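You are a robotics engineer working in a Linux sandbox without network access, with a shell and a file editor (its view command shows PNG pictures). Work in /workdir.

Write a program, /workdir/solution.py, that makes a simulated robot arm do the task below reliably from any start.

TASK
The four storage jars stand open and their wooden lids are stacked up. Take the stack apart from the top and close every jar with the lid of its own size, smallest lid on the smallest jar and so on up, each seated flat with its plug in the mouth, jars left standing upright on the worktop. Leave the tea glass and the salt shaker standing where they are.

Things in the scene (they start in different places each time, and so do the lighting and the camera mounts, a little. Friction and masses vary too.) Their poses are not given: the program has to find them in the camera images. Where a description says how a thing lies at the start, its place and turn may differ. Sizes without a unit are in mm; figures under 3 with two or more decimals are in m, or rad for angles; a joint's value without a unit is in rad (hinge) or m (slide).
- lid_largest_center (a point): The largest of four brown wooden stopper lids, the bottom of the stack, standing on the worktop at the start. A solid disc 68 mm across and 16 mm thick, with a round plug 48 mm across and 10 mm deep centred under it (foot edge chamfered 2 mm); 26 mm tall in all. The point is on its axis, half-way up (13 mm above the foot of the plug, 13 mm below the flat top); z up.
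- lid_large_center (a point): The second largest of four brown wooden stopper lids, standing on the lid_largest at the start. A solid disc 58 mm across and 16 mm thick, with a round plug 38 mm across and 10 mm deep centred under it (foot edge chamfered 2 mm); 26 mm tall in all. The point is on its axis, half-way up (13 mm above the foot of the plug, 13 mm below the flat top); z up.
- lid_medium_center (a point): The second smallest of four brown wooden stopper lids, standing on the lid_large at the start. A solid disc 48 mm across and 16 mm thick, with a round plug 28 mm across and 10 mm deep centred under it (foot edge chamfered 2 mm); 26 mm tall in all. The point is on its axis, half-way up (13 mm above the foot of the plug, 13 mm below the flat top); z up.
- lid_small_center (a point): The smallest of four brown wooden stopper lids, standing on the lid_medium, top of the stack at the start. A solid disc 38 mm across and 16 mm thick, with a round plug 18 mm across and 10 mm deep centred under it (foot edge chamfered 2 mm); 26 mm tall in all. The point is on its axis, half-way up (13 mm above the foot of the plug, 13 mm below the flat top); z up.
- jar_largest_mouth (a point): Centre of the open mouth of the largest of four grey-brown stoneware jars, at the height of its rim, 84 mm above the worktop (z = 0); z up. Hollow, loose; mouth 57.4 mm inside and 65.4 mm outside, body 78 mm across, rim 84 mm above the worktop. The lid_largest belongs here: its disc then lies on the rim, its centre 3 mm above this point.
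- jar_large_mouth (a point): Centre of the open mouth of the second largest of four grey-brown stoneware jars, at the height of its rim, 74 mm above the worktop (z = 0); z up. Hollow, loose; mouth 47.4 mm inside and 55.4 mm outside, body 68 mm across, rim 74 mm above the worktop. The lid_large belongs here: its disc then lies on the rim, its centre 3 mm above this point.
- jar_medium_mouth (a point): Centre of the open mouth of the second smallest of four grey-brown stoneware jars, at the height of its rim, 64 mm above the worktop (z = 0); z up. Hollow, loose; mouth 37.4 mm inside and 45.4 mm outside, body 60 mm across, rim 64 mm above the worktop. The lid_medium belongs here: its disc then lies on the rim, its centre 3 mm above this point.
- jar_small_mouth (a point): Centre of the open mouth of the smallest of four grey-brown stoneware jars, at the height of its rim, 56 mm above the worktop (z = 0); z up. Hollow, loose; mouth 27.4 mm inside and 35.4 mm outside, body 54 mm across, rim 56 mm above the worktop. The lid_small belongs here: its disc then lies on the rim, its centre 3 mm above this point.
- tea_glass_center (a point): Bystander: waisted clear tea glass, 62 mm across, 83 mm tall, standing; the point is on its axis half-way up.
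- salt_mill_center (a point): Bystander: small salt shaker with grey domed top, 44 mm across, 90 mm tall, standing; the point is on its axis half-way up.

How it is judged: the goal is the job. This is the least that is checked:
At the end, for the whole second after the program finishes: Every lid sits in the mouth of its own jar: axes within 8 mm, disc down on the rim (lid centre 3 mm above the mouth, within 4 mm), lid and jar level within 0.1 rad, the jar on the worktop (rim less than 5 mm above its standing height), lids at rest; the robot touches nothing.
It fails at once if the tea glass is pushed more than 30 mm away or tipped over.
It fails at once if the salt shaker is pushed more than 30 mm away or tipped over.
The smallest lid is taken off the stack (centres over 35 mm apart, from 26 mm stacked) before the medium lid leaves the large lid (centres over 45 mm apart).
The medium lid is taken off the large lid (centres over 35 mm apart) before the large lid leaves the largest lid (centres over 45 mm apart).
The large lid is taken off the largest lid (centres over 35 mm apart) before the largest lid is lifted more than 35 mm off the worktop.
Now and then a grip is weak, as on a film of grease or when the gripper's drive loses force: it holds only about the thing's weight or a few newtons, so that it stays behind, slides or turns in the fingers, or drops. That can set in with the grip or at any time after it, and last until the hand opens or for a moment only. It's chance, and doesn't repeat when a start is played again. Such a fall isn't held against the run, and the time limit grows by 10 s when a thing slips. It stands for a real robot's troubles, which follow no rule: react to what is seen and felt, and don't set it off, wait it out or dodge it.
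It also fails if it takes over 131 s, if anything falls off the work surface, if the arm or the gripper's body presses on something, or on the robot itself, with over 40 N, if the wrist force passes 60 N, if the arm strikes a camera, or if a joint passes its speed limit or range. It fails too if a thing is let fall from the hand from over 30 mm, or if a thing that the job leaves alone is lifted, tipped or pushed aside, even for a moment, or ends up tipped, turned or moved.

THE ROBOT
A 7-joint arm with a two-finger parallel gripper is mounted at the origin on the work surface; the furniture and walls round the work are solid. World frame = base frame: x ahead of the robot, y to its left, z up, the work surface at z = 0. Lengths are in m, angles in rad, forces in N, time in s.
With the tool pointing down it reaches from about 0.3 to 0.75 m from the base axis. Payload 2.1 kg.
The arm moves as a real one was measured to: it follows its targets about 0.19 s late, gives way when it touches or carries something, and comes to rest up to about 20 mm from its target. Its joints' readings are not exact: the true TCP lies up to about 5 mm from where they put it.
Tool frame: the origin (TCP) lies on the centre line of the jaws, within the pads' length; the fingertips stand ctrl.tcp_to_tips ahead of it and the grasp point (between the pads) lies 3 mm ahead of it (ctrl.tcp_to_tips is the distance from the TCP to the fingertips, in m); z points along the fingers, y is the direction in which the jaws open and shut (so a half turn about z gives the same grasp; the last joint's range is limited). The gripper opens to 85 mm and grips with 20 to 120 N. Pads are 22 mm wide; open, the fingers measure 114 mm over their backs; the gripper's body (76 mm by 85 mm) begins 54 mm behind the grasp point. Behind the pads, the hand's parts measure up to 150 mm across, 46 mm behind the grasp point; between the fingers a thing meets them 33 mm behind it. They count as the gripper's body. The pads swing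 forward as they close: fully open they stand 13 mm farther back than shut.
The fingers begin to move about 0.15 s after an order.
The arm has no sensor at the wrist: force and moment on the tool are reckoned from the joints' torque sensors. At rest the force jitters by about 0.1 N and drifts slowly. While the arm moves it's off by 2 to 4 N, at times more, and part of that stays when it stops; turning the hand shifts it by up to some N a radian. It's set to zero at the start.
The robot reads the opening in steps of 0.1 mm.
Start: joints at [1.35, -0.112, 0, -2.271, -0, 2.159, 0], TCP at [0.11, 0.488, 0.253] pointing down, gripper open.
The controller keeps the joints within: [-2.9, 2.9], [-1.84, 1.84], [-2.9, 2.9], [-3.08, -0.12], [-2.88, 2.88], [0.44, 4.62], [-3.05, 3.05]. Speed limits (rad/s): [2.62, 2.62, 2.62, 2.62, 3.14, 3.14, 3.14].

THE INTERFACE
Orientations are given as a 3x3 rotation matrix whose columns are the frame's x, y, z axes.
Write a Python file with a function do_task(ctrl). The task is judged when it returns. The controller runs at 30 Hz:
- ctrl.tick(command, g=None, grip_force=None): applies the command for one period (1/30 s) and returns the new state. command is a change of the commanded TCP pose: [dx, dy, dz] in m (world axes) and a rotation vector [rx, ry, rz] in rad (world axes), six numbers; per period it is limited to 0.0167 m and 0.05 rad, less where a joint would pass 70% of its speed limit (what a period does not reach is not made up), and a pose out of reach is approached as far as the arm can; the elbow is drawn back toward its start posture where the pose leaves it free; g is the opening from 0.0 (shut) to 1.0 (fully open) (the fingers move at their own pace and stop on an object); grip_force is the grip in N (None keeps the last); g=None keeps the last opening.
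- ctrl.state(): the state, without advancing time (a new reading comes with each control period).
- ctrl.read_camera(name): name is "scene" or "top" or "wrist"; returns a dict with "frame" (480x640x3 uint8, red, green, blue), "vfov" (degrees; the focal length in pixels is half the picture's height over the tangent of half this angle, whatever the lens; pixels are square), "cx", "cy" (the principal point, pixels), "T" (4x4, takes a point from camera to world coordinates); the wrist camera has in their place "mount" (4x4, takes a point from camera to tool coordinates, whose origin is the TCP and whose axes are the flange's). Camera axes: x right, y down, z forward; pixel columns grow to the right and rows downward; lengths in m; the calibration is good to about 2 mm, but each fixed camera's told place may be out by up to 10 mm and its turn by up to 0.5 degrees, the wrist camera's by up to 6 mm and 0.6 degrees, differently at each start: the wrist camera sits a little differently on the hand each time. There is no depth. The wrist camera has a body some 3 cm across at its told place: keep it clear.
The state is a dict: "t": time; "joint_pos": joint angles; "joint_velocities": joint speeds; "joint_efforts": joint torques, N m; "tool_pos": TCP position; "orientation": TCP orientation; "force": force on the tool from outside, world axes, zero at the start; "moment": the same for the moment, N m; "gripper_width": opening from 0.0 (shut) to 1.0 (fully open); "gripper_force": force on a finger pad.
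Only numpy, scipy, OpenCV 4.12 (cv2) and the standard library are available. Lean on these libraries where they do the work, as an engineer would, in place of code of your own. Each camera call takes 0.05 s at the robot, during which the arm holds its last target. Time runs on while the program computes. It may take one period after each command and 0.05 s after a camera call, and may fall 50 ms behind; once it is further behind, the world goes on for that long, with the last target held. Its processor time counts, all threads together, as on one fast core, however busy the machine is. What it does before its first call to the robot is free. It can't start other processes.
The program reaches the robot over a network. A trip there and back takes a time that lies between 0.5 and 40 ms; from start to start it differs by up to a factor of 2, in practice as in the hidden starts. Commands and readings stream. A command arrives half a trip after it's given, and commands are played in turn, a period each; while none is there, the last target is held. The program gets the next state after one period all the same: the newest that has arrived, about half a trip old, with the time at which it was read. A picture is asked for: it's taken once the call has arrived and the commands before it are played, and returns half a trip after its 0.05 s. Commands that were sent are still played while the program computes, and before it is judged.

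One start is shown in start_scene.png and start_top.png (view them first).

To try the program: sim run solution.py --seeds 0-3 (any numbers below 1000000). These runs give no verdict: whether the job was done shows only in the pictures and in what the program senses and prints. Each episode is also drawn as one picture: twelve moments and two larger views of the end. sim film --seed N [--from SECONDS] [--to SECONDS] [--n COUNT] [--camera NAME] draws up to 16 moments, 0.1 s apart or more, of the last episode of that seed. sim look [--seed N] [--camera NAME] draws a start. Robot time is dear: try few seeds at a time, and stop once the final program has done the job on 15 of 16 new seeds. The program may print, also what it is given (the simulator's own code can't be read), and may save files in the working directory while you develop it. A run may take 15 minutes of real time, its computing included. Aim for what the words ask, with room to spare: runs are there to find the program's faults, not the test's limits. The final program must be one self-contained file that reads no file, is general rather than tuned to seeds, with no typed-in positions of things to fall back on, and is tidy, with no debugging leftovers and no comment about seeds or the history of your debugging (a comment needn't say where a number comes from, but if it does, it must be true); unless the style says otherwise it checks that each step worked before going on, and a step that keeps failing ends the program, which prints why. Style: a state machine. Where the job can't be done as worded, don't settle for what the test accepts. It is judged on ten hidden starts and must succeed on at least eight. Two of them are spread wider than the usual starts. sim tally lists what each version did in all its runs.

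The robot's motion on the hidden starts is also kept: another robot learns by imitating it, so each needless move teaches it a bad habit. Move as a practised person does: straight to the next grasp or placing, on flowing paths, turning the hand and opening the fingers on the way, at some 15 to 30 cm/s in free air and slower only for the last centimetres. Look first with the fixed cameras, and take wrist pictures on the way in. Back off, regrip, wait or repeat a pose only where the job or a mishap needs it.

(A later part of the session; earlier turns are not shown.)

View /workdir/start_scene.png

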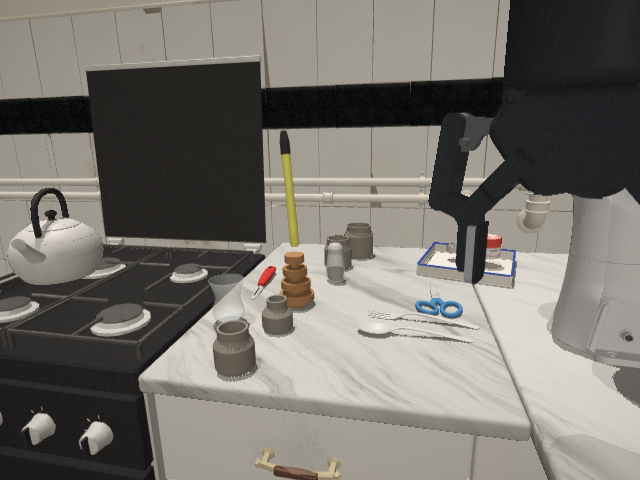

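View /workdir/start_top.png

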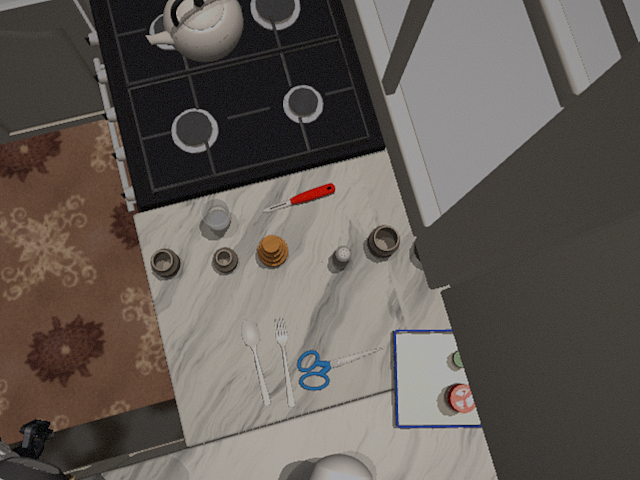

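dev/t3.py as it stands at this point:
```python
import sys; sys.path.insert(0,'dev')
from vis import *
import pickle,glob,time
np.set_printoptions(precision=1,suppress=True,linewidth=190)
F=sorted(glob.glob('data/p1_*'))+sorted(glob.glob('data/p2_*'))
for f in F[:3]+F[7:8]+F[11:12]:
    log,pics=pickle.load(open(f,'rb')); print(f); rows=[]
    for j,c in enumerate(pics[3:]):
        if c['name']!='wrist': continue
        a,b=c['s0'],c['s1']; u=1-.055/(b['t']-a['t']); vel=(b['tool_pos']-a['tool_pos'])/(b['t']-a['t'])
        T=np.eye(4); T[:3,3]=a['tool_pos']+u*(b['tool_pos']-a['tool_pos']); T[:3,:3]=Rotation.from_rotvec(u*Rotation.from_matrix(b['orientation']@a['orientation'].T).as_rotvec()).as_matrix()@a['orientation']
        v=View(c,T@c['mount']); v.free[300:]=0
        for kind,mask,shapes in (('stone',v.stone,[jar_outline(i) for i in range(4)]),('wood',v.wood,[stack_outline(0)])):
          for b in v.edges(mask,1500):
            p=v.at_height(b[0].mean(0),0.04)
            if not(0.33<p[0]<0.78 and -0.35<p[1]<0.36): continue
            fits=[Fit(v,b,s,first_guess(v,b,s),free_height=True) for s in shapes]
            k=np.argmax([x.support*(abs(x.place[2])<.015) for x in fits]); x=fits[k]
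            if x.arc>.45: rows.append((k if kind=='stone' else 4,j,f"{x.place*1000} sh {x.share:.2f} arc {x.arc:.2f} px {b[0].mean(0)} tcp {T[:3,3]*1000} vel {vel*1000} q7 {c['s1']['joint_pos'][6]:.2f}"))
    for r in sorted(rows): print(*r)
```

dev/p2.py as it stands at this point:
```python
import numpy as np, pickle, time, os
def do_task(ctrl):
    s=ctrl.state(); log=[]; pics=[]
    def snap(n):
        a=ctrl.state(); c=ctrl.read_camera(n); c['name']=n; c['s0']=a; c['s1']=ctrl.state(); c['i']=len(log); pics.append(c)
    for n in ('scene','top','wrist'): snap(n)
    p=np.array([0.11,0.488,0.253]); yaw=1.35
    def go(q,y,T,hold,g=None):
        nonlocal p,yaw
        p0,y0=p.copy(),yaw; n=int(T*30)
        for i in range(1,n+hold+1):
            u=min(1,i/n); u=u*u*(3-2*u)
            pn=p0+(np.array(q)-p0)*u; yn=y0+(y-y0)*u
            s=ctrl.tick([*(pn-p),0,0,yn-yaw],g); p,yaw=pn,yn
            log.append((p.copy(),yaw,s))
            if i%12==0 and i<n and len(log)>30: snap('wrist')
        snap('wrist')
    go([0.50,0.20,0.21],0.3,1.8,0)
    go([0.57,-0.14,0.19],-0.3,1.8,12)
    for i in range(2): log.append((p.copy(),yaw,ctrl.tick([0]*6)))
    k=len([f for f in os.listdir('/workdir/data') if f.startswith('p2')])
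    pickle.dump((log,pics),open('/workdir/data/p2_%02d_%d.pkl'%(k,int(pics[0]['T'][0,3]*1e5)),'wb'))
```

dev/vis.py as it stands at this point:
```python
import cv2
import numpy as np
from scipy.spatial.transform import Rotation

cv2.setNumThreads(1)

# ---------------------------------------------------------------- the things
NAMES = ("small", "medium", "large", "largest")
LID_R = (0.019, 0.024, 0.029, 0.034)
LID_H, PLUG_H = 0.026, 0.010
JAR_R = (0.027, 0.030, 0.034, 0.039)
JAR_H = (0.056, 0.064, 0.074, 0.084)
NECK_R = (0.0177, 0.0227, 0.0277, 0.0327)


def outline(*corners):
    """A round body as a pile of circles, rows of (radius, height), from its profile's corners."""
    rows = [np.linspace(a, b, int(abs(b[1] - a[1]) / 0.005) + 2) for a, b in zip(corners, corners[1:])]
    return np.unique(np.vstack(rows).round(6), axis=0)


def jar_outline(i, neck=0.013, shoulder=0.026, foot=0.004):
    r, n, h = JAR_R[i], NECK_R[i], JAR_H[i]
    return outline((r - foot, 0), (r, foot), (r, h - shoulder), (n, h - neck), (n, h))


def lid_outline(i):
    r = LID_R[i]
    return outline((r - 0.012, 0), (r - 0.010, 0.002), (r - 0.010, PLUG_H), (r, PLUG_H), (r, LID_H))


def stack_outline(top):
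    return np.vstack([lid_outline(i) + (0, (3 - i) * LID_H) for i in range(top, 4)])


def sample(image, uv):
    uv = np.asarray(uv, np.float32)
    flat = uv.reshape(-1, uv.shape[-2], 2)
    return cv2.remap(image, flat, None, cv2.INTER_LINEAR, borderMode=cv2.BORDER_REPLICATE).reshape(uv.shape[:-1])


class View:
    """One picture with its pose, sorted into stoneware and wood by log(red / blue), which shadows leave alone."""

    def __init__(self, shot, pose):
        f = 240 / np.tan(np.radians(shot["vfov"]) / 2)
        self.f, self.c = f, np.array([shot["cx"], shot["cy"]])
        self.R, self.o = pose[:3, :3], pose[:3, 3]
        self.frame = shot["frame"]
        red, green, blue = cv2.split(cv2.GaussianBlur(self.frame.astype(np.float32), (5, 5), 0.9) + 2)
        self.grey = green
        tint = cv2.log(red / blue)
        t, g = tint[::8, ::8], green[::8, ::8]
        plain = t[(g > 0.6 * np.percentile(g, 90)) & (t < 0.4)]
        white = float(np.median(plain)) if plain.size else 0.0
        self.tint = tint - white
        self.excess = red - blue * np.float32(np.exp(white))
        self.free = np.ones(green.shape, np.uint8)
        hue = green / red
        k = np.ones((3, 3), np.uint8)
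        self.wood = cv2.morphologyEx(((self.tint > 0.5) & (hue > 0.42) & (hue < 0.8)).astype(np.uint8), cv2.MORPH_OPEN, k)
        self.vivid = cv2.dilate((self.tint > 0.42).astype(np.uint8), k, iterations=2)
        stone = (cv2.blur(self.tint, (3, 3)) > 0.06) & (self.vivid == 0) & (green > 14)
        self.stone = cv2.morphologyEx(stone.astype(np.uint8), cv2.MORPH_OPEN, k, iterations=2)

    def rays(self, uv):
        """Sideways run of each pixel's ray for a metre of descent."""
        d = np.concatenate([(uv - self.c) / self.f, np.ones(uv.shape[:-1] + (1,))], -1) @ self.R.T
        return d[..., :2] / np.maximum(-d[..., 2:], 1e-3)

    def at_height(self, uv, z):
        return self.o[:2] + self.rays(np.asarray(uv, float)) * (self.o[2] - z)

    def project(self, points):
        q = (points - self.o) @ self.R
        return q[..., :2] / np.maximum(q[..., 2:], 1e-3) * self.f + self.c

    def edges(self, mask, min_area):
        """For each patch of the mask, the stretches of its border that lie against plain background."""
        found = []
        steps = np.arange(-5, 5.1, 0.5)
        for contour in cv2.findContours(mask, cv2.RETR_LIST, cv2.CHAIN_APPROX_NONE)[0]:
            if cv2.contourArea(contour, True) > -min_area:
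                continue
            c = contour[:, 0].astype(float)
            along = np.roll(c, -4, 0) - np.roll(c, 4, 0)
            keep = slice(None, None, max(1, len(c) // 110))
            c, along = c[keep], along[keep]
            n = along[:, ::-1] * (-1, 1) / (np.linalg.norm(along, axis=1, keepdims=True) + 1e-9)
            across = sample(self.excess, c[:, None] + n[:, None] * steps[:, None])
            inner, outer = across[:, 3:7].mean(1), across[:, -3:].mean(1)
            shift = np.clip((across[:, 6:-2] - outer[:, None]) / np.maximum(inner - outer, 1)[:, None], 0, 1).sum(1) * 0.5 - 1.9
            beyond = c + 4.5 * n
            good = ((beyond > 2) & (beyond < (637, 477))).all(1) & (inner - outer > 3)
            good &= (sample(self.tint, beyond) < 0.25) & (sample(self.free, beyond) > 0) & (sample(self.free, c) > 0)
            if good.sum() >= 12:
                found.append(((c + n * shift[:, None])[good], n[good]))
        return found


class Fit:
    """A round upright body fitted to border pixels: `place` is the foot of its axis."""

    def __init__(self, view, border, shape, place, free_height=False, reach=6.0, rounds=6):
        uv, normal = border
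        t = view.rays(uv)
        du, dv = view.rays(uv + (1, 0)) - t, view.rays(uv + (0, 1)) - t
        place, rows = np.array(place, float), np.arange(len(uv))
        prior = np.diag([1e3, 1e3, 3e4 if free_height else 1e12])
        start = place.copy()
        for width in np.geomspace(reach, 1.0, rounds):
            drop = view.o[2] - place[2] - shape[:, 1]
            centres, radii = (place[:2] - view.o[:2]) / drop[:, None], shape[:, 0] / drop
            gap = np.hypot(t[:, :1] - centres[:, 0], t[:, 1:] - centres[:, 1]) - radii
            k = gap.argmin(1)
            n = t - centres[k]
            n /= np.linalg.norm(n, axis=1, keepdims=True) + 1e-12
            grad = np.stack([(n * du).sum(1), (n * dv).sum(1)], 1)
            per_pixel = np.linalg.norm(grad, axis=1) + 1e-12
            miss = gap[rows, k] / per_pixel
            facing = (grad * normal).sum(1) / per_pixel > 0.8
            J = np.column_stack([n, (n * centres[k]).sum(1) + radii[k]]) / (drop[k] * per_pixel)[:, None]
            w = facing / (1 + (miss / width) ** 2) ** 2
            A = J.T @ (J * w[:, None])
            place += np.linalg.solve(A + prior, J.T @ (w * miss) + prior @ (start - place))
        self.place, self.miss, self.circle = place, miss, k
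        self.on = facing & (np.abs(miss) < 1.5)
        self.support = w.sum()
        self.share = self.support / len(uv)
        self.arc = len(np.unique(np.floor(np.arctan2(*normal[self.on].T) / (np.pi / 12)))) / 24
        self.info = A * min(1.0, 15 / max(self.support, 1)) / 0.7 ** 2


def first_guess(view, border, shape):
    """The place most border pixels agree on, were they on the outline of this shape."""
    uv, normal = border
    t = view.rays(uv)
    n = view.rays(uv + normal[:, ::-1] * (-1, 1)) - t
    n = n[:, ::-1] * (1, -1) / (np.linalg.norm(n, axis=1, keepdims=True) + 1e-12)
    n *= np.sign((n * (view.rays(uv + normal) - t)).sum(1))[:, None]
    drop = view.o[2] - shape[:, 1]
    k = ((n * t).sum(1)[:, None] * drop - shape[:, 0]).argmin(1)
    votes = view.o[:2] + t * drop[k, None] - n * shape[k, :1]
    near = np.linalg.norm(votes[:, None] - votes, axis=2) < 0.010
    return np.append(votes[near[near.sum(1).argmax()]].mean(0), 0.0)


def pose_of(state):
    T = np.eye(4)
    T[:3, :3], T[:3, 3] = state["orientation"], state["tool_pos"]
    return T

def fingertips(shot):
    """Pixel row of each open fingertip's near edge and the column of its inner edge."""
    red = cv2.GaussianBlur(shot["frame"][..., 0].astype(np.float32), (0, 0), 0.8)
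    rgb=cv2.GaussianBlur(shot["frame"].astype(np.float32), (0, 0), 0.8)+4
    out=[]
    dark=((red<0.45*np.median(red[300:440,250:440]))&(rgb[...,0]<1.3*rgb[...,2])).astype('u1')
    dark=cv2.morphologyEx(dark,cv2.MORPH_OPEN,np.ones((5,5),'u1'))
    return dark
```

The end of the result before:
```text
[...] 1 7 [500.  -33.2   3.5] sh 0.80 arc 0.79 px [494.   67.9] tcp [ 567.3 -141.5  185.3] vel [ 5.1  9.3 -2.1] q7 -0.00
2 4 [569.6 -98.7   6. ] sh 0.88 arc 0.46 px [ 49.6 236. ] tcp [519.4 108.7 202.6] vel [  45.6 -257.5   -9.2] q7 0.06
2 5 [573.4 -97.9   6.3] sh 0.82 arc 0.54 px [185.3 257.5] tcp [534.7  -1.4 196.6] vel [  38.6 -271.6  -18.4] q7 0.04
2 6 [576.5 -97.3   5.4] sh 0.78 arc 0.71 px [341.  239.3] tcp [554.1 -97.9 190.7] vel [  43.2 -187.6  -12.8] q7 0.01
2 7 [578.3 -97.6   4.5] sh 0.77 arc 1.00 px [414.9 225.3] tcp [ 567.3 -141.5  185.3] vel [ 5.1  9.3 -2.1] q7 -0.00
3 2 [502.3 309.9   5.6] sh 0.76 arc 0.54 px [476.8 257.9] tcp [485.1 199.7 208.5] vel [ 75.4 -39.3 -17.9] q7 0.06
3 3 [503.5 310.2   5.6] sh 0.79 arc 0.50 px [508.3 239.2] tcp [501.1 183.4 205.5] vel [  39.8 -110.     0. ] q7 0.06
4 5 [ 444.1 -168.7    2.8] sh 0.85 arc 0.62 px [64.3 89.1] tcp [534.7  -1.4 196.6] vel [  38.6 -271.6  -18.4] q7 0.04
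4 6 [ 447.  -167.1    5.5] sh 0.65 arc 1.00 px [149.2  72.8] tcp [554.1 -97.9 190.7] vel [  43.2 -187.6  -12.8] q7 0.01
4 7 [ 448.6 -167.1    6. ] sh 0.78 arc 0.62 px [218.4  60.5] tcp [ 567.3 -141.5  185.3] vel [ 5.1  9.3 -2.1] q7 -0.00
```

```bash
cd /workdir; python3 - <<'E'
s=open('dev/p2.py').read()
a=s.index("    go([0.50,0.20"); b=s.index("    k=len(")
s=s[:a]+"""    go([0.52,0.0,0.24],0.0,2.2,10)
    for y in (-0.7,-1.4,-0.7,0,0.7,1.4,0.7,0): go([0.52,0.0,0.24],y,0.8,9)
    go([0.52,0.08,0.24],0,0.6,9); go([0.52,-0.08,0.24],0,0.8,9); go([0.60,-0.08,0.24],0,0.6,9); go([0.52,-0.15,0.24],-1.5,1.5,9)
"""+s[b:]
s=s.replace("if i%12==0 and i<n and len(log)>30: snap('wrist')","").replace('p2','p3')
open('dev/p3.py','w').write(s)
E
sim run dev/p3.py --seeds 2,5 | grep -v drawn
sed -i 's/^for f in F.*/for f in sorted(glob.glob("data\/p3*")):/; s/x.arc>.45/x.arc>.7/' dev/t3.py; python3 dev/t3.py
```

```text
seed 2: ran (18.56 s)
  peaks (forces smoothed over 0.04 s; joint_speed as a share of its limit): {'wrist_N': 1.82, 'joint_speed': 0.42}
seed 5: ran (18.57 s)
  peaks (forces smoothed over 0.04 s; joint_speed as a share of its limit): {'wrist_N': 1.83, 'joint_speed': 0.42}
2 run
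data/p3_00_14122.pkl
1 0 [ 467.4 -122.9   -3.6] sh 0.84 arc 0.96 px [141.9 139.8] tcp [516.5  -3.7 234.8] vel [ 2.  12.8  0.7] q7 0.03
1 1 [ 469.  -121.1   -2.4] sh 0.70 arc 0.75 px [155.5 249.9] tcp [516.8  -2.9 236. ] vel [-0.1 -2.1  0.1] q7 0.70
1 3 [ 469.1 -121.5   -2.8] sh 0.64 arc 0.75 px [157.6 250.6] tcp [516.8  -2.4 235.8] vel [0.1 2.7 0.2] q7 0.73
1 4 [ 467.3 -123.    -3.4] sh 0.81 arc 0.96 px [142.8 141.2] tcp [516.8  -2.5 235.9] vel [-0.   2.4 -0. ] q7 0.03
1 8 [ 467.3 -123.3   -3.5] sh 0.80 arc 0.96 px [143.7 132.6] tcp [516.8  -2.6 236. ] vel [ 0.  -2.8  0.1] q7 -0.01
1 10 [ 470.2 -122.3   -3.6] sh 0.76 arc 1.00 px [271.5 141.6] tcp [516.1 -84.2 235.7] vel [1.6 9.8 0. ] q7 -0.13
1 12 [ 476.9 -120.8   -5. ] sh 0.75 arc 1.00 px [272.1 154.4] tcp [ 522.5 -152.   233.9] vel [-1.7 -1.8 -1.2] q7 1.21
2 11 [ 630.2 -145.8    0. ] sh 0.79 arc 0.71 px [231.2 238.6] tcp [599.5 -83.  232.6] vel [14.2 -0.7 -9.8] q7 -0.13
2 12 [ 638.5 -147.9   -2.8] sh 0.77 arc 0.92 px [520.9 230.1] tcp [ 522.5 -152.   233.9] vel [-1.7 -1.8 -1.2] q7 1.21
3 5 [552.6 -29.5  -1.4] sh 0.79 arc 0.96 px [262.3 229. ] tcp [516.8  -2.3 235.9] vel [0.1 2.4 0.1] q7 -0.67
3 6 [554.2 -31.4  -2.5] sh 0.81 arc 1.00 px [260.2 184. ] tcp [516.8  -2.1 236. ] vel [-0.   2.4  0. ] q7 -1.37
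3 7 [552.9 -29.5  -2. ] sh 0.78 arc 1.00 px [261.4 230.5] tcp [516.8  -2.5 236. ] vel [-0.  -2.9 -0. ] q7 -0.71
3 11 [555.8 -23.9  -0.4] sh 0.79 arc 1.00 px [433.9 140. ] tcp [599.5 -83.  232.6] vel [14.2 -0.7 -9.8] q7 -0.13
data/p3_01_12646.pkl
0 0 [494.2 -15.1  -3. ] sh 0.74 arc 1.00 px [316.3 174.8] tcp [516.5  -3.8 234.8] vel [ 2.2 12.9  0.8] q7 0.03
0 1 [494.2 -19.7  -4.7] sh 0.61 arc 1.00 px [293.  191.7] tcp [516.8  -2.9 236. ] vel [-0.  -2.   0.1] q7 0.70
0 2 [491.1 -23.2  -4.1] sh 0.77 arc 1.00 px [288.2 218.7] tcp [516.8  -3.  235.7] vel [-0.1 -2.  -0.3] q7 1.40
0 3 [494.1 -20.2  -4.9] sh 0.63 arc 1.00 px [291.8 193.6] tcp [516.8  -2.4 235.8] vel [0.1 2.7 0.2] q7 0.73
0 4 [494.2 -15.3  -2.9] sh 0.74 arc 1.00 px [312.7 174.6] tcp [516.8  -2.5 235.9] vel [0.  2.5 0.1] q7 0.03
0 5 [491.4 -11.6  -2.9] sh 0.84 arc 1.00 px [341.4 172.6] tcp [516.8  -2.2 235.9] vel [-0.   2.4 -0. ] q7 -0.67
0 6 [486.8 -10.5  -3.4] sh 0.72 arc 1.00 px [364.7 189.7] tcp [516.8  -2.1 236. ] vel [-0.   2.4  0. ] q7 -1.37
0 7 [491.1 -11.5  -2.6] sh 0.85 arc 1.00 px [342.7 172.9] tcp [516.8  -2.5 236. ] vel [ 0.  -2.8  0. ] q7 -0.71
0 8 [494.2 -15.   -3.6] sh 0.76 arc 1.00 px [313.6 173.6] tcp [516.8  -2.6 236. ] vel [-0.  -2.7  0. ] q7 -0.01
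0 9 [491.1 -16.2  -3.7] sh 0.71 arc 1.00 px [195.3 165.5] tcp [516.5  79.1 235.6] vel [ 2.5 -3.  -1.4] q7 0.15
0 10 [497.  -14.3  -2.5] sh 0.78 arc 1.00 px [431.7 176.7] tcp [516.1 -84.2 235.7] vel [1.6 9.8 0.1] q7 -0.13
0 11 [496.  -10.9  -1.8] sh 0.80 arc 0.83 px [448.7  54.7] tcp [599.5 -83.  232.6] vel [14.2 -0.8 -9.9] q7 -0.13
2 9 [540.7 201.3  -1.3] sh 0.80 arc 0.88 px [509.5 233.7] tcp [516.5  79.1 235.6] vel [ 2.5 -3.  -1.4] q7 0.15
3 5 [ 630.9 -135.7   -0.4] sh 0.79 arc 0.79 px [ 82.7 221.5] tcp [516.8  -2.2 235.9] vel [-0.   2.4 -0. ] q7 -0.67
3 7 [ 630.7 -135.7   -0.5] sh 0.81 arc 0.79 px [ 80.9 213.2] tcp [516.8  -2.5 236. ] vel [ 0.  -2.8  0. ] q7 -0.71
3 11 [ 636.  -135.     0.3] sh 0.77 arc 0.71 px [257.5 237.4] tcp [599.5 -83.  232.6] vel [14.2 -0.8 -9.9] q7 -0.13
3 12 [ 636.3 -145.4   -1.6] sh 0.78 arc 1.00 px [518.9 219.3] tcp [ 522.5 -152.   233.9] vel [-1.8 -1.9 -1.2] q7 1.20
4 0 [ 523.4 -170.8   -5.1] sh 0.65 arc 1.00 px [ 81.8 225.9] tcp [516.5  -3.8 234.8] vel [ 2.2 12.9  0.8] q7 0.03
4 4 [ 523.4 -171.1   -4.9] sh 0.64 arc 0.88 px [ 84.1 227.1] tcp [516.8  -2.5 235.9] vel [0.  2.5 0.1] q7 0.03
4 5 [ 520.9 -167.4   -5.7] sh 0.59 arc 0.88 px [119.1  67.6] tcp [516.8  -2.2 235.9] vel [-0.   2.4 -0. ] q7 -0.67
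4 7 [ 520.6 -167.2   -5.5] sh 0.63 arc 0.79 px [126.3  64.3] tcp [516.8  -2.5 236. ] vel [ 0.  -2.8  0. ] q7 -0.71
4 8 [ 523.4 -170.8   -4.8] sh 0.63 arc 0.83 px [ 84.1 216.8] tcp [516.8  -2.6 236. ] vel [-0.  -2.7  0. ] q7 -0.01
4 10 [ 526.8 -169.9   -6. ] sh 0.53 arc 1.00 px [202.6 228.8] tcp [516.1 -84.2 235.7] vel [1.6 9.8 0.1] q7 -0.13
4 11 [ 524.6 -166.8   -6.8] sh 0.53 arc 0.96 px [200.8  89.8] tcp [599.5 -83.  232.6] vel [14.2 -0.8 -9.9] q7 -0.13
4 12 [ 524.9 -177.4   -3.3] sh 0.60 arc 0.75 px [334.1 235.3] tcp [ 522.5 -152.   233.9] vel [-1.8 -1.9 -1.2] q7 1.20
```

```bash
cd /workdir; python3 - <<'E'
s=open('dev/vis.py').read()
s=s[:s.index('def fingertips')]+'''
def fingertip_pixels(shot):
    """Where the open fingertips show: the left one's top edge, and the inner edges of both."""
    rgb = cv2.GaussianBlur(shot["frame"].astype(np.float32), (5, 5), 0.9)
    light = rgb[..., 0] + 2 * np.maximum(rgb[..., 0] - rgb[..., 2], 0)
    finger = light < 0.38 * np.median(light[300:420, 260:440])
    rows = np.flatnonzero(finger[285:400, 150:260].sum(1) >= 8)
    top = 285 + rows[0]
    band = finger[top + 22:top + 34].mean(0) > 0.5
    left, right = 350 - band[350::-1].argmax(), 350 + band[350:].argmax()
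    return np.array([[left - 12, top - 0.5], [left + 0.5, top + 28], [right - 0.5, top + 28]])


def ring_votes(image, radius):
    kern = np.zeros((2 * int(radius) + 9,) * 2, np.float32)
    return kern
'''
open('dev/vis.py','w').write(s)
E
cat > dev/t4.py <<'E'
import sys; sys.path.insert(0,'dev')
from vis import *
import pickle,glob,time
from scipy.optimize import least_squares
np.set_printoptions(precision=1,suppress=True,linewidth=190)
F=sorted(glob.glob('data/p1_*'))+sorted(glob.glob('data/p2_*'))
A=[];ims=[]
for f in F:
    log,pics=pickle.load(open(f,'rb')); c=pics[2]
    uv=fingertip_pixels(c); M=c['mount']; ff=240/np.tan(np.radians(c['vfov'])/2)
    d=np.c_[(uv-(c['cx'],c['cy']))/ff,np.ones(3)]@M[:3,:3].T; t=d[:,:2]/d[:,2:]
    depth=0.0849/(t[1,1]-t[2,1]); o=np.array([-0.011-t[0,0]*depth,-(t[1,1]+t[2,1])/2*depth,0.009-depth])
    A.append((o-M[:3,3])*1000); print(uv.ravel(),A[-1])
    im=cv2.resize(c['frame'][280:420,140:560,::-1],None,fx=1.5,fy=1.5)
    for q in uv: cv2.circle(im,tuple(((q-(140,280))*1.5).round().astype(int)),2,(0,255,0),-1)
    ims.append(im)
print(np.mean(A,0),np.std(A,0))
cv2.imwrite('o.png',np.vstack([np.hstack(ims[i:i+3]) for i in range(0,12,3)]))
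# top views rectified at the height of glass rim
ims=[]
for f in F:
    log,pics=pickle.load(open(f,'rb')); v=View(pics[1],pics[1]['T'])
    X,Y=np.meshgrid(np.arange(.72,.33,-.001),np.arange(.38,-.28,-.001),indexing='ij')
    uv=v.project(np.stack([X,Y,0*X+.083],-1)).astype('f4'); ims.append(cv2.remap(v.frame[...,::-1].copy(),uv,None,cv2.INTER_CUBIC))
cv2.imwrite('o2.png',np.vstack([np.hstack(ims[i:i+3]) for i in range(2,14,3)]))
E
python3 dev/t4.py
```

View /workdir/o.png

View /workdir/o2.png

```text
[194.  336.5 206.5 365.  488.5 365. ] [-6.1  1.5  1.8]
[174.  332.5 186.5 361.  470.5 361. ] [-4.5 -4.2  2.4]
[192.  334.5 204.5 363.  480.5 363. ] [-7.   0.2 -1.1]
[179.  329.5 191.5 358.  466.5 358. ] [-5.8 -3.9 -2. ]
[187.  325.5 199.5 354.  481.5 354. ] [-3.  -0.6  0.9]
[191.  313.5 203.5 342.  477.5 342. ] [-1.4 -0.3 -3.9]
[194.  305.5 206.5 334.  462.5 334. ] [ -3.3  -1.7 -14. ]
[196.  333.5 208.5 362.  485.5 362. ] [-6.4  1.6 -0.7]
[196.  327.5 208.5 356.  496.5 356. ] [-2.2  2.8  3.8]
[182.  338.5 194.5 367.  482.5 367. ] [-5.3 -1.3  4.7]
[186.  326.5 198.5 355.  483.5 355. ] [-2.6 -0.5  2.3]
[186.  333.5 198.5 362.  491.5 362. ] [-2.8  0.4  6.4]
[176.  332.5 188.5 361.  470.5 361. ] [-5.  -3.9  1.5]
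[184.  338.5 196.5 367.  475.5 367. ] [-7.4 -1.8  0.6]
[-4.5 -0.8  0.2] [1.9 2.1 4.7]
```

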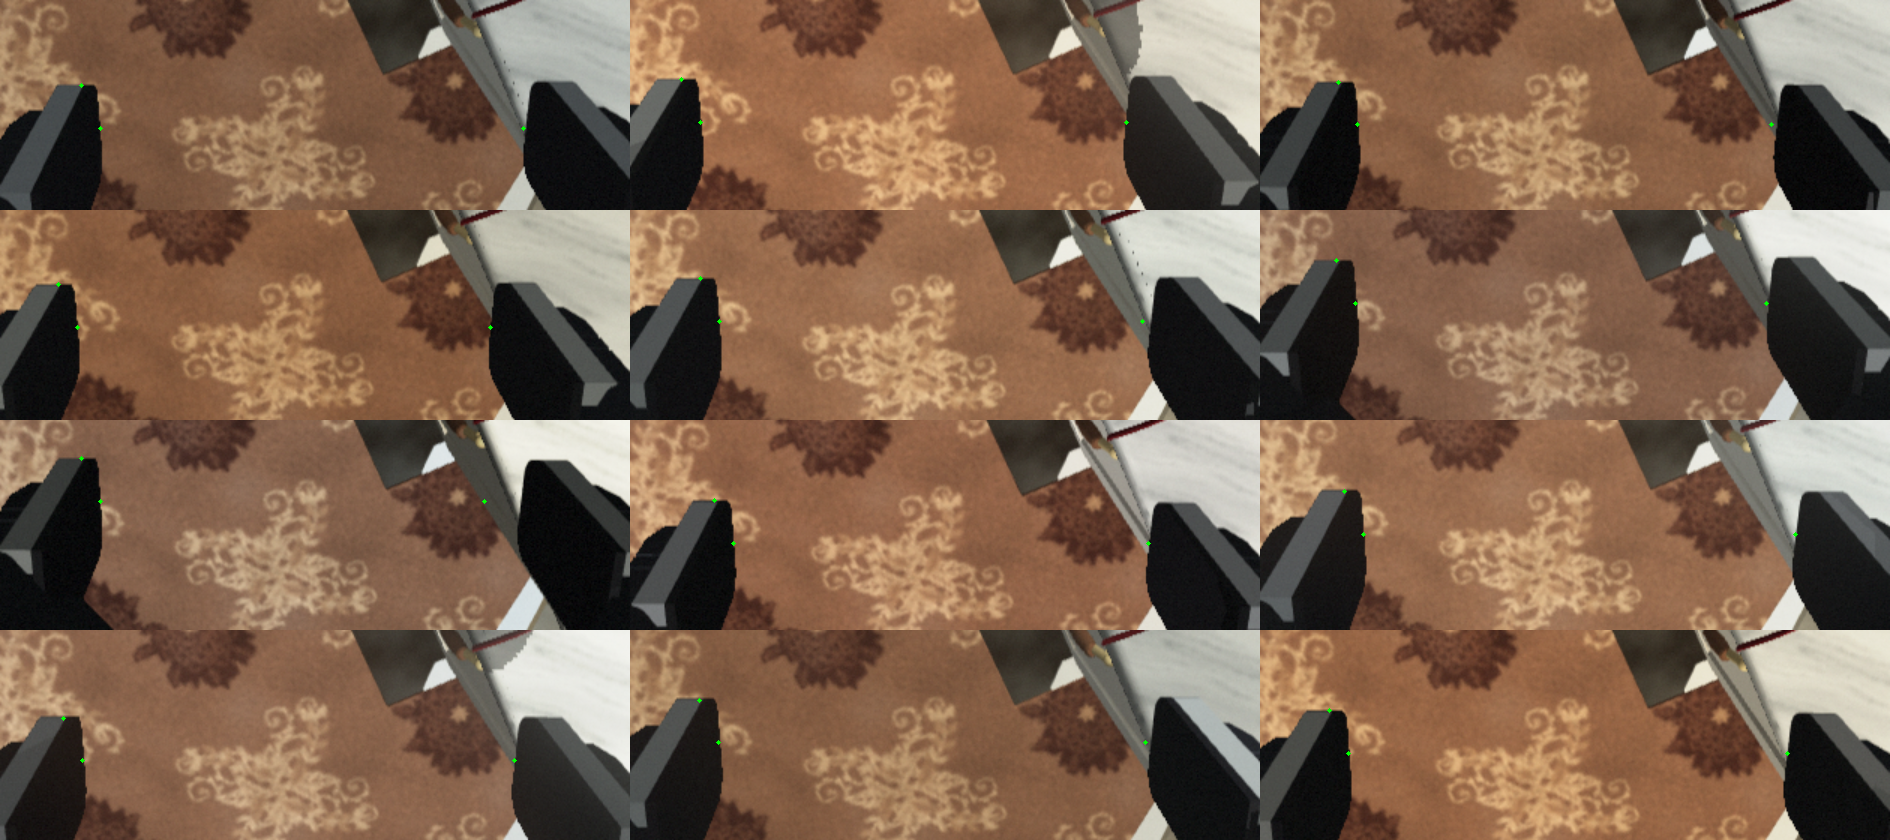

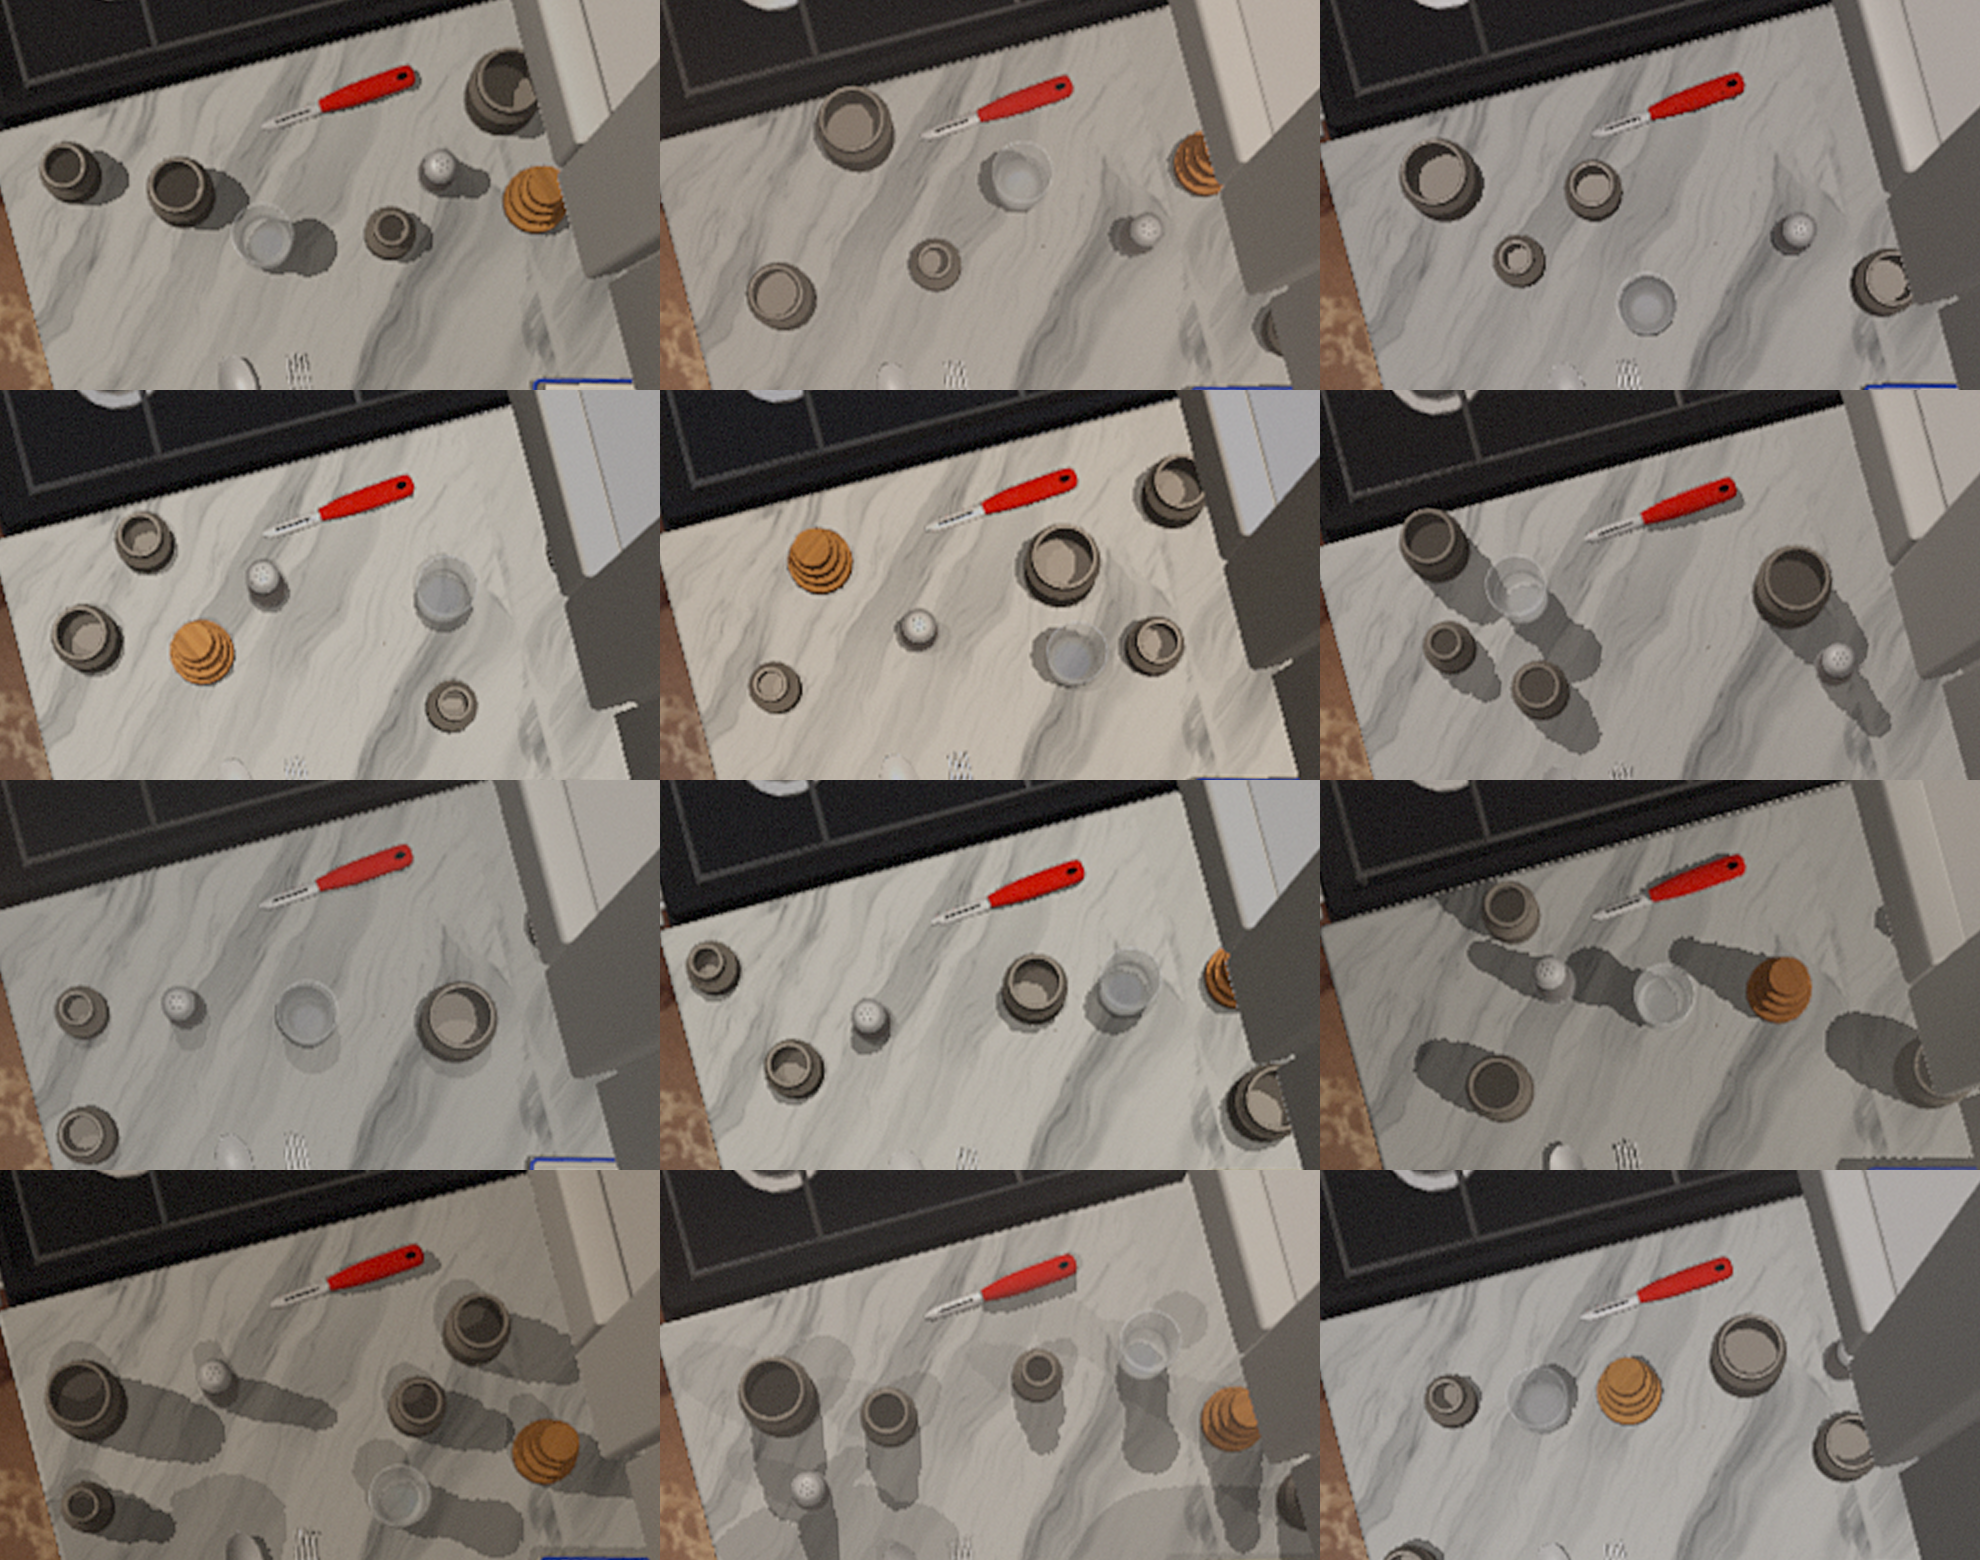

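```bash
cd /workdir; python3 - <<'E'
s=open('dev/vis.py').read()
s=s[:s.index('    band = finger')]+'''    band = np.log(light[top + 22:top + 34].mean(0) + 5)
    rise = band[2:] - band[:-2]
    left, right = 171 + rise[170:240].argmax(), 451 + rise[450:520].argmin()
    return np.array([[left - 12, top - 0.5], [left, top + 28], [right, top + 28]], float)


class Plan:
    """A view redrawn from straight above, true to scale at one height."""

    STEP = 0.0015

    def __init__(self, view, z, box):
        (x0, y0), (x1, y1) = box
        self.origin = np.array([x0, y0])
        grid = np.array([[self.STEP, 0, x0 - view.o[0]], [0, self.STEP, y0 - view.o[1]], [0, 0, z - view.o[2]]])
        K = np.array([[view.f, 0, view.c[0]], [0, view.f, view.c[1]], [0, 0, 1]])
        self.H, self.size = K @ view.R.T @ grid, (int((x1 - x0) / self.STEP), int((y1 - y0) / self.STEP))
        self.shade = cv2.log(self.draw(view.grey) + 5)
        plain = view.free & (cv2.dilate(view.stone | view.vivid, np.ones((5, 5), np.uint8)) == 0) & (view.grey > 28)
        self.plain = cv2.erode(self.draw(plain), np.ones((5, 5), np.uint8)).astype(np.float32)

    def draw(self, image):
        return cv2.warpPerspective(image, self.H, self.size, flags=cv2.INTER_LINEAR | cv2.WARP_INVERSE_MAP)

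    def ring(self, along, across, radius, harmonic):
        """The best centre for a ring that runs square to a field of directions, and how well it does."""
        r = radius / self.STEP
        y, x = np.mgrid[-int(r) - 3:int(r) + 4, -int(r) - 3:int(r) + 4]
        band = np.exp(-0.5 * ((np.hypot(x, y) - r) / 0.8) ** 2)
        band, angle = band / band.sum(), harmonic * np.arctan2(y, x)
        score = sum(cv2.filter2D(field * self.plain, -1, (band * wave(angle)).astype(np.float32), borderType=cv2.BORDER_CONSTANT)
                    for field, wave in ((along, np.cos), (across, np.sin)))
        _, best, _, at = cv2.minMaxLoc(score)
        self.score=score
        return self.origin + np.array(at) * self.STEP, best


def find_glass(view, box):
    """The glass by its rim, a thin bright ring."""
    plan = Plan(view, 0.083, box)
    xx, yy, xy = (cv2.Sobel(plan.shade, -1, a, b) for a, b in ((2, 0), (0, 2), (1, 1)))
    along, across = yy - xx, -2 * xy
    weight = ((xx + yy) < 0) / (cv2.magnitude(along, across) + 0.03)
    weight = weight.astype(np.float32)
    return plan.ring(along * weight, across * weight, 0.0302, 2)+(plan,)


def find_shaker(view, box):
    """The shaker by its dome, a small disc brighter than what lies round it."""
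    plan = Plan(view, 0.078, box)
    gx, gy = cv2.Sobel(plan.shade, -1, 1, 0), cv2.Sobel(plan.shade, -1, 0, 1)
    weight = -1 / (cv2.magnitude(gx, gy) + 0.15)
    return plan.ring(gx * weight, gy * weight, 0.0145, 1)+(plan,)


def find_holes(view):
    """The shaker from close by: the cluster of black holes in its dome."""
    shade = cv2.log(view.grey + 5)
    pits = cv2.morphologyEx(shade, cv2.MORPH_BLACKHAT, np.ones((9, 9), np.uint8))
    mask = ((pits > 0.3) & (view.grey*np.exp(pits) > 35) & (view.free > 0) & (view.stone == 0) & (view.vivid == 0)).astype(np.uint8)
    _, _, stats, centres = cv2.connectedComponentsWithStats(mask)
    dots = view.at_height(centres[(stats[:, 2:4].max(1) < 14) & (stats[:, 4] >= 4)], 0.088)
    if not 5 <= len(dots) < 600:
        return None
    apart = np.linalg.norm(dots[:, None] - dots, axis=2)
    round_it = ((apart > 0.0055) & (apart < 0.0095)).sum(1) - ((apart < 0.016) & ((apart < 0.0055) | (apart > 0.0095))).sum(1) + 1
    return (dots[round_it.argmax()],round_it.max(), np.sort(apart[round_it.argmax()])[1:7].mean()) if round_it.max() >= 3 else None
'''
open('dev/vis.py','w').write(s)
E
cat > dev/t5.py <<'E'
import sys; sys.path.insert(0,'dev')
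from vis import *
import pickle,glob,time
np.set_printoptions(precision=0,suppress=True,linewidth=190)
F=sorted(glob.glob('data/p1_*'))+sorted(glob.glob('data/p2_*'))
def second(r):
    s=r[2].score.copy(); cv2.circle(s,tuple(((r[0]-r[2].origin)/.0015).astype(int)),18,0,-1); return s.max()
for f in F:
    log,pics=pickle.load(open(f,'rb')); print(f,fingertip_pixels(pics[2])[:,0])
    v=View(pics[1],pics[1]['T']); box=((.33,-.33),(.75,.40))
    t0=time.time(); g=find_glass(v,box); s=find_shaker(v,box)
    print('  top glass',g[0]*1000,'%.2f %.2f'%(g[1],second(g)),' shaker',s[0]*1000,'%.2f %.2f'%(s[1],second(s)),'%.3f'%(time.time()-t0))
    G=[];S=[]
    for c in pics[5:]:
        if c['name']!='wrist': continue
        a,b=c['s0'],c['s1']; u=1-.055/(b['t']-a['t'])
        T=pose_of(a); T[:3,3]=a['tool_pos']+u*(b['tool_pos']-a['tool_pos'])
        v=View(c,T@c['mount']); v.free[300:]=0
        t0=time.time(); g=find_glass(v,(T[:2,3]-.19,T[:2,3]+.19)); t1=time.time();s=find_holes(v)
        G.append('%s %.2f'%(g[0]*1000,g[1]))
        if s: S.append('%s %d %.1f'%(s[0]*1000,s[1],s[2]*1000))
    print('   G',*G[:9]); print('   S',*S,'%.3f %.3f'%(t1-t0,time.time()-t1))
E
python3 dev/t5.py
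```

```text
data/p1_0_314473.pkl [194. 206. 491.]
  top glass [558.  70.] 0.56 0.34  shaker [494. -64.] 0.74 0.51 0.422
   G [207. 272.] 0.17 [410. 273.] 0.25 [538.  82.] 0.30 [556.  65.] 0.32 [438. 242.] 0.26 [560.  69.] 0.22 [559.  69.] 0.26 [507. -72.] 0.20 [ 481. -180.] 0.21
   S [493. -67.] 6 6.3 [494. -66.] 6 6.3 [496. -63.] 6 6.2 [498. -63.] 6 6.1 [498. -63.] 6 6.1 [497. -63.] 6 6.1 [498. -63.] 6 6.1 [498. -63.] 6 6.1 0.134 0.008
data/p1_1_314473.pkl [174. 186. 471.]
  top glass [504.  58.] 0.57 0.48  shaker [446. 146.] 0.71 0.51 0.383
   G [166. 378.] 0.14 [447. 143.] 0.19 [485.  82.] 0.28 [514.  41.] 0.31 [516.  42.] 0.55 [517.  42.] 0.52 [517.  44.] 0.52 [518.  43.] 0.32 [502. -65.] 0.18
   S [459. 127.] 6 6.1 [459. 128.] 6 6.1 [460. 128.] 6 6.1 [460. 131.] 6 6.1 [462. 132.] 6 6.2 [461. 125.] 3 44.3 0.134 0.010
data/p1_2_314473.pkl [192. 204. 485.]
  top glass [486. 118.] 0.52 0.51  shaker [554. -60.] 0.77 0.50 0.364
   G [377. 204.] 0.16 [479. 116.] 0.29 [479. 117.] 0.56 [481. 116.] 0.54 [484. 115.] 0.54 [487. 117.] 0.40 [487. 117.] 0.27 [549. -76.] 0.24 [541. -65.] 0.17
   S [550. -65.] 6 6.1 [551. -65.] 6 6.1 [554. -64.] 6 6.1 [556. -64.] 6 6.1 [556. -64.] 6 6.2 [555. -64.] 6 6.2 [555. -64.] 6 6.1 [555. -64.] 5 6.2 0.115 0.010
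data/p2_00_11919.pkl [178. 190. 467.]
  top glass [549.  17.] 0.51 0.34  shaker [ 489. -105.] 0.65 0.56 0.331
   G [528.  53.] 0.22 [532.  50.] 0.23 [552.   9.] 0.29 [555.   8.] 0.31 [554.   8.] 0.46 [557.   6.] 0.25
   S [ 495. -118.] 6 6.0 [ 495. -115.] 6 6.0 [ 496. -117.] 5 6.0 0.126 0.010
data/p2_01_13731.pkl [186. 198. 488.]
  top glass [417.  52.] 0.51 0.35  shaker [491. -98.] 0.76 0.60 0.406
   G [415.  60.] 0.24 [415.  61.] 0.22 [416.  63.] 0.30 [501. -79.] 0.26 [ 553. -155.] 0.23 [536. -62.] 0.22
   S [489. -94.] 6 6.3 [491. -93.] 6 6.1 [493. -91.] 4 6.2 0.114 0.009
data/p2_02_14338.pkl [191. 203. 479.]
  top glass [525. -68.] 0.46 0.35  shaker [532. 117.] 0.71 0.52 0.400
   G [487. 161.] 0.20 [530. 127.] 0.18 [429.  60.] 0.21 [534. -71.] 0.40 [535. -74.] 0.44 [536. -74.] 0.44
   S [542. 112.] 4 6.1 [543. 113.] 6 6.0 [545. 111.] 4 33.3 [546. 113.] 3 6.0 0.124 0.009
data/p2_03_14122.pkl [194. 206. 488.]
  top glass [459. -38.] 0.47 0.32  shaker [483. 122.] 0.80 0.57 0.388
   G [519.  29.] 0.21 [523.  25.] 0.22 [454. -36.] 0.26 [457. -35.] 0.45 [459. -34.] 0.26 [ 524. -252.] 0.19
   S [482. 120.] 6 6.0 [483. 120.] 6 6.0 [485. 123.] 5 6.0 [488. 124.] 6 6.1 0.148 0.009
data/p2_04_11898.pkl [196. 208. 486.]
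  top glass [526. 184.] 0.57 0.34  shaker [ 453. -138.] 0.83 0.51 0.427
   G [468. 151.] 0.18 [544. 185.] 0.20 [547. 182.] 0.21 [513. 130.] 0.20 [ 511. -114.] 0.17 [ 482. -225.] 0.18
   S [ 469. -137.] 5 6.0 0.123 0.009
data/p2_05_13495.pkl [196. 208. 498.]
  top glass [489.  74.] 0.49 0.31  shaker [497. 201.] 0.66 0.52 0.393
   G [477.  68.] 0.50 [477.  69.] 0.51 [481.  70.] 0.54 [483.  73.] 0.53 [532.  14.] 0.21 [553. -29.] 0.18
   S [490. 200.] 6 6.2 [491. 201.] 6 6.2 [492. 203.] 6 6.2 0.104 0.006
data/p2_06_13017.pkl [183. 195. 483.]
  top glass [524. -92.] 0.49 0.45  shaker [483. 171.] 0.73 0.58 0.430
   G [498.  50.] 0.20 [490. 187.] 0.23 [485. 177.] 0.24 [531. -86.] 0.38 [534. -87.] 0.51 [535. -86.] 0.49
   S [496. 178.] 5 6.2 [497. 177.] 6 6.2 [497. 181.] 6 6.3 0.126 0.008
data/p2_07_12077.pkl [187. 199. 487.]
  top glass [506.  34.] 0.61 0.38  shaker [528. 150.] 0.79 0.51 0.363
   G [507.  41.] 0.30 [508.  39.] 0.46 [510.  40.] 0.55 [511.  44.] 0.56 [513.  45.] 0.27 [ 472. -150.] 0.17
   S [537. 158.] 3 13.5 [538. 159.] 4 17.4 0.123 0.008
data/p2_08_12616.pkl [186. 198. 492.]
  top glass [394. -18.] 0.51 0.44  shaker [514. 166.] 0.65 0.45 0.407
   G [457. 197.] 0.27 [467. 191.] 0.26 [518. 157.] 0.24 [550. 115.] 0.20 [ 526. -160.] 0.18 [ 535. -167.] 0.17
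   S [520. 172.] 6 6.2 [520. 172.] 6 6.2 [522. 176.] 5 6.2 0.132 0.007
data/p2_09_12278.pkl [176. 188. 471.]
  top glass [ 550. -111.] 0.48 0.45  shaker [404. 234.] 0.79 0.50 0.349
   G [435. 151.] 0.17 [431. 229.] 0.19 [412. 206.] 0.16 [ 561. -120.] 0.21 [ 561. -117.] 0.35 [ 562. -117.] 0.55
   S [417. 235.] 6 6.1 [418. 234.] 6 6.1 [418. 233.] 3 32.5 0.141 0.009
data/p2_10_11928.pkl [184. 196. 480.]
  top glass [494. 165.] 0.51 0.33  shaker [711. 258.] 0.57 0.50 0.367
   G [511. 155.] 0.44 [512. 154.] 0.56 [514. 157.] 0.34 [454.  12.] 0.27 [ 555. -155.] 0.28 [ 551. -155.] 0.31
   S [ 558. -167.] 6 6.1 0.124 0.009
```

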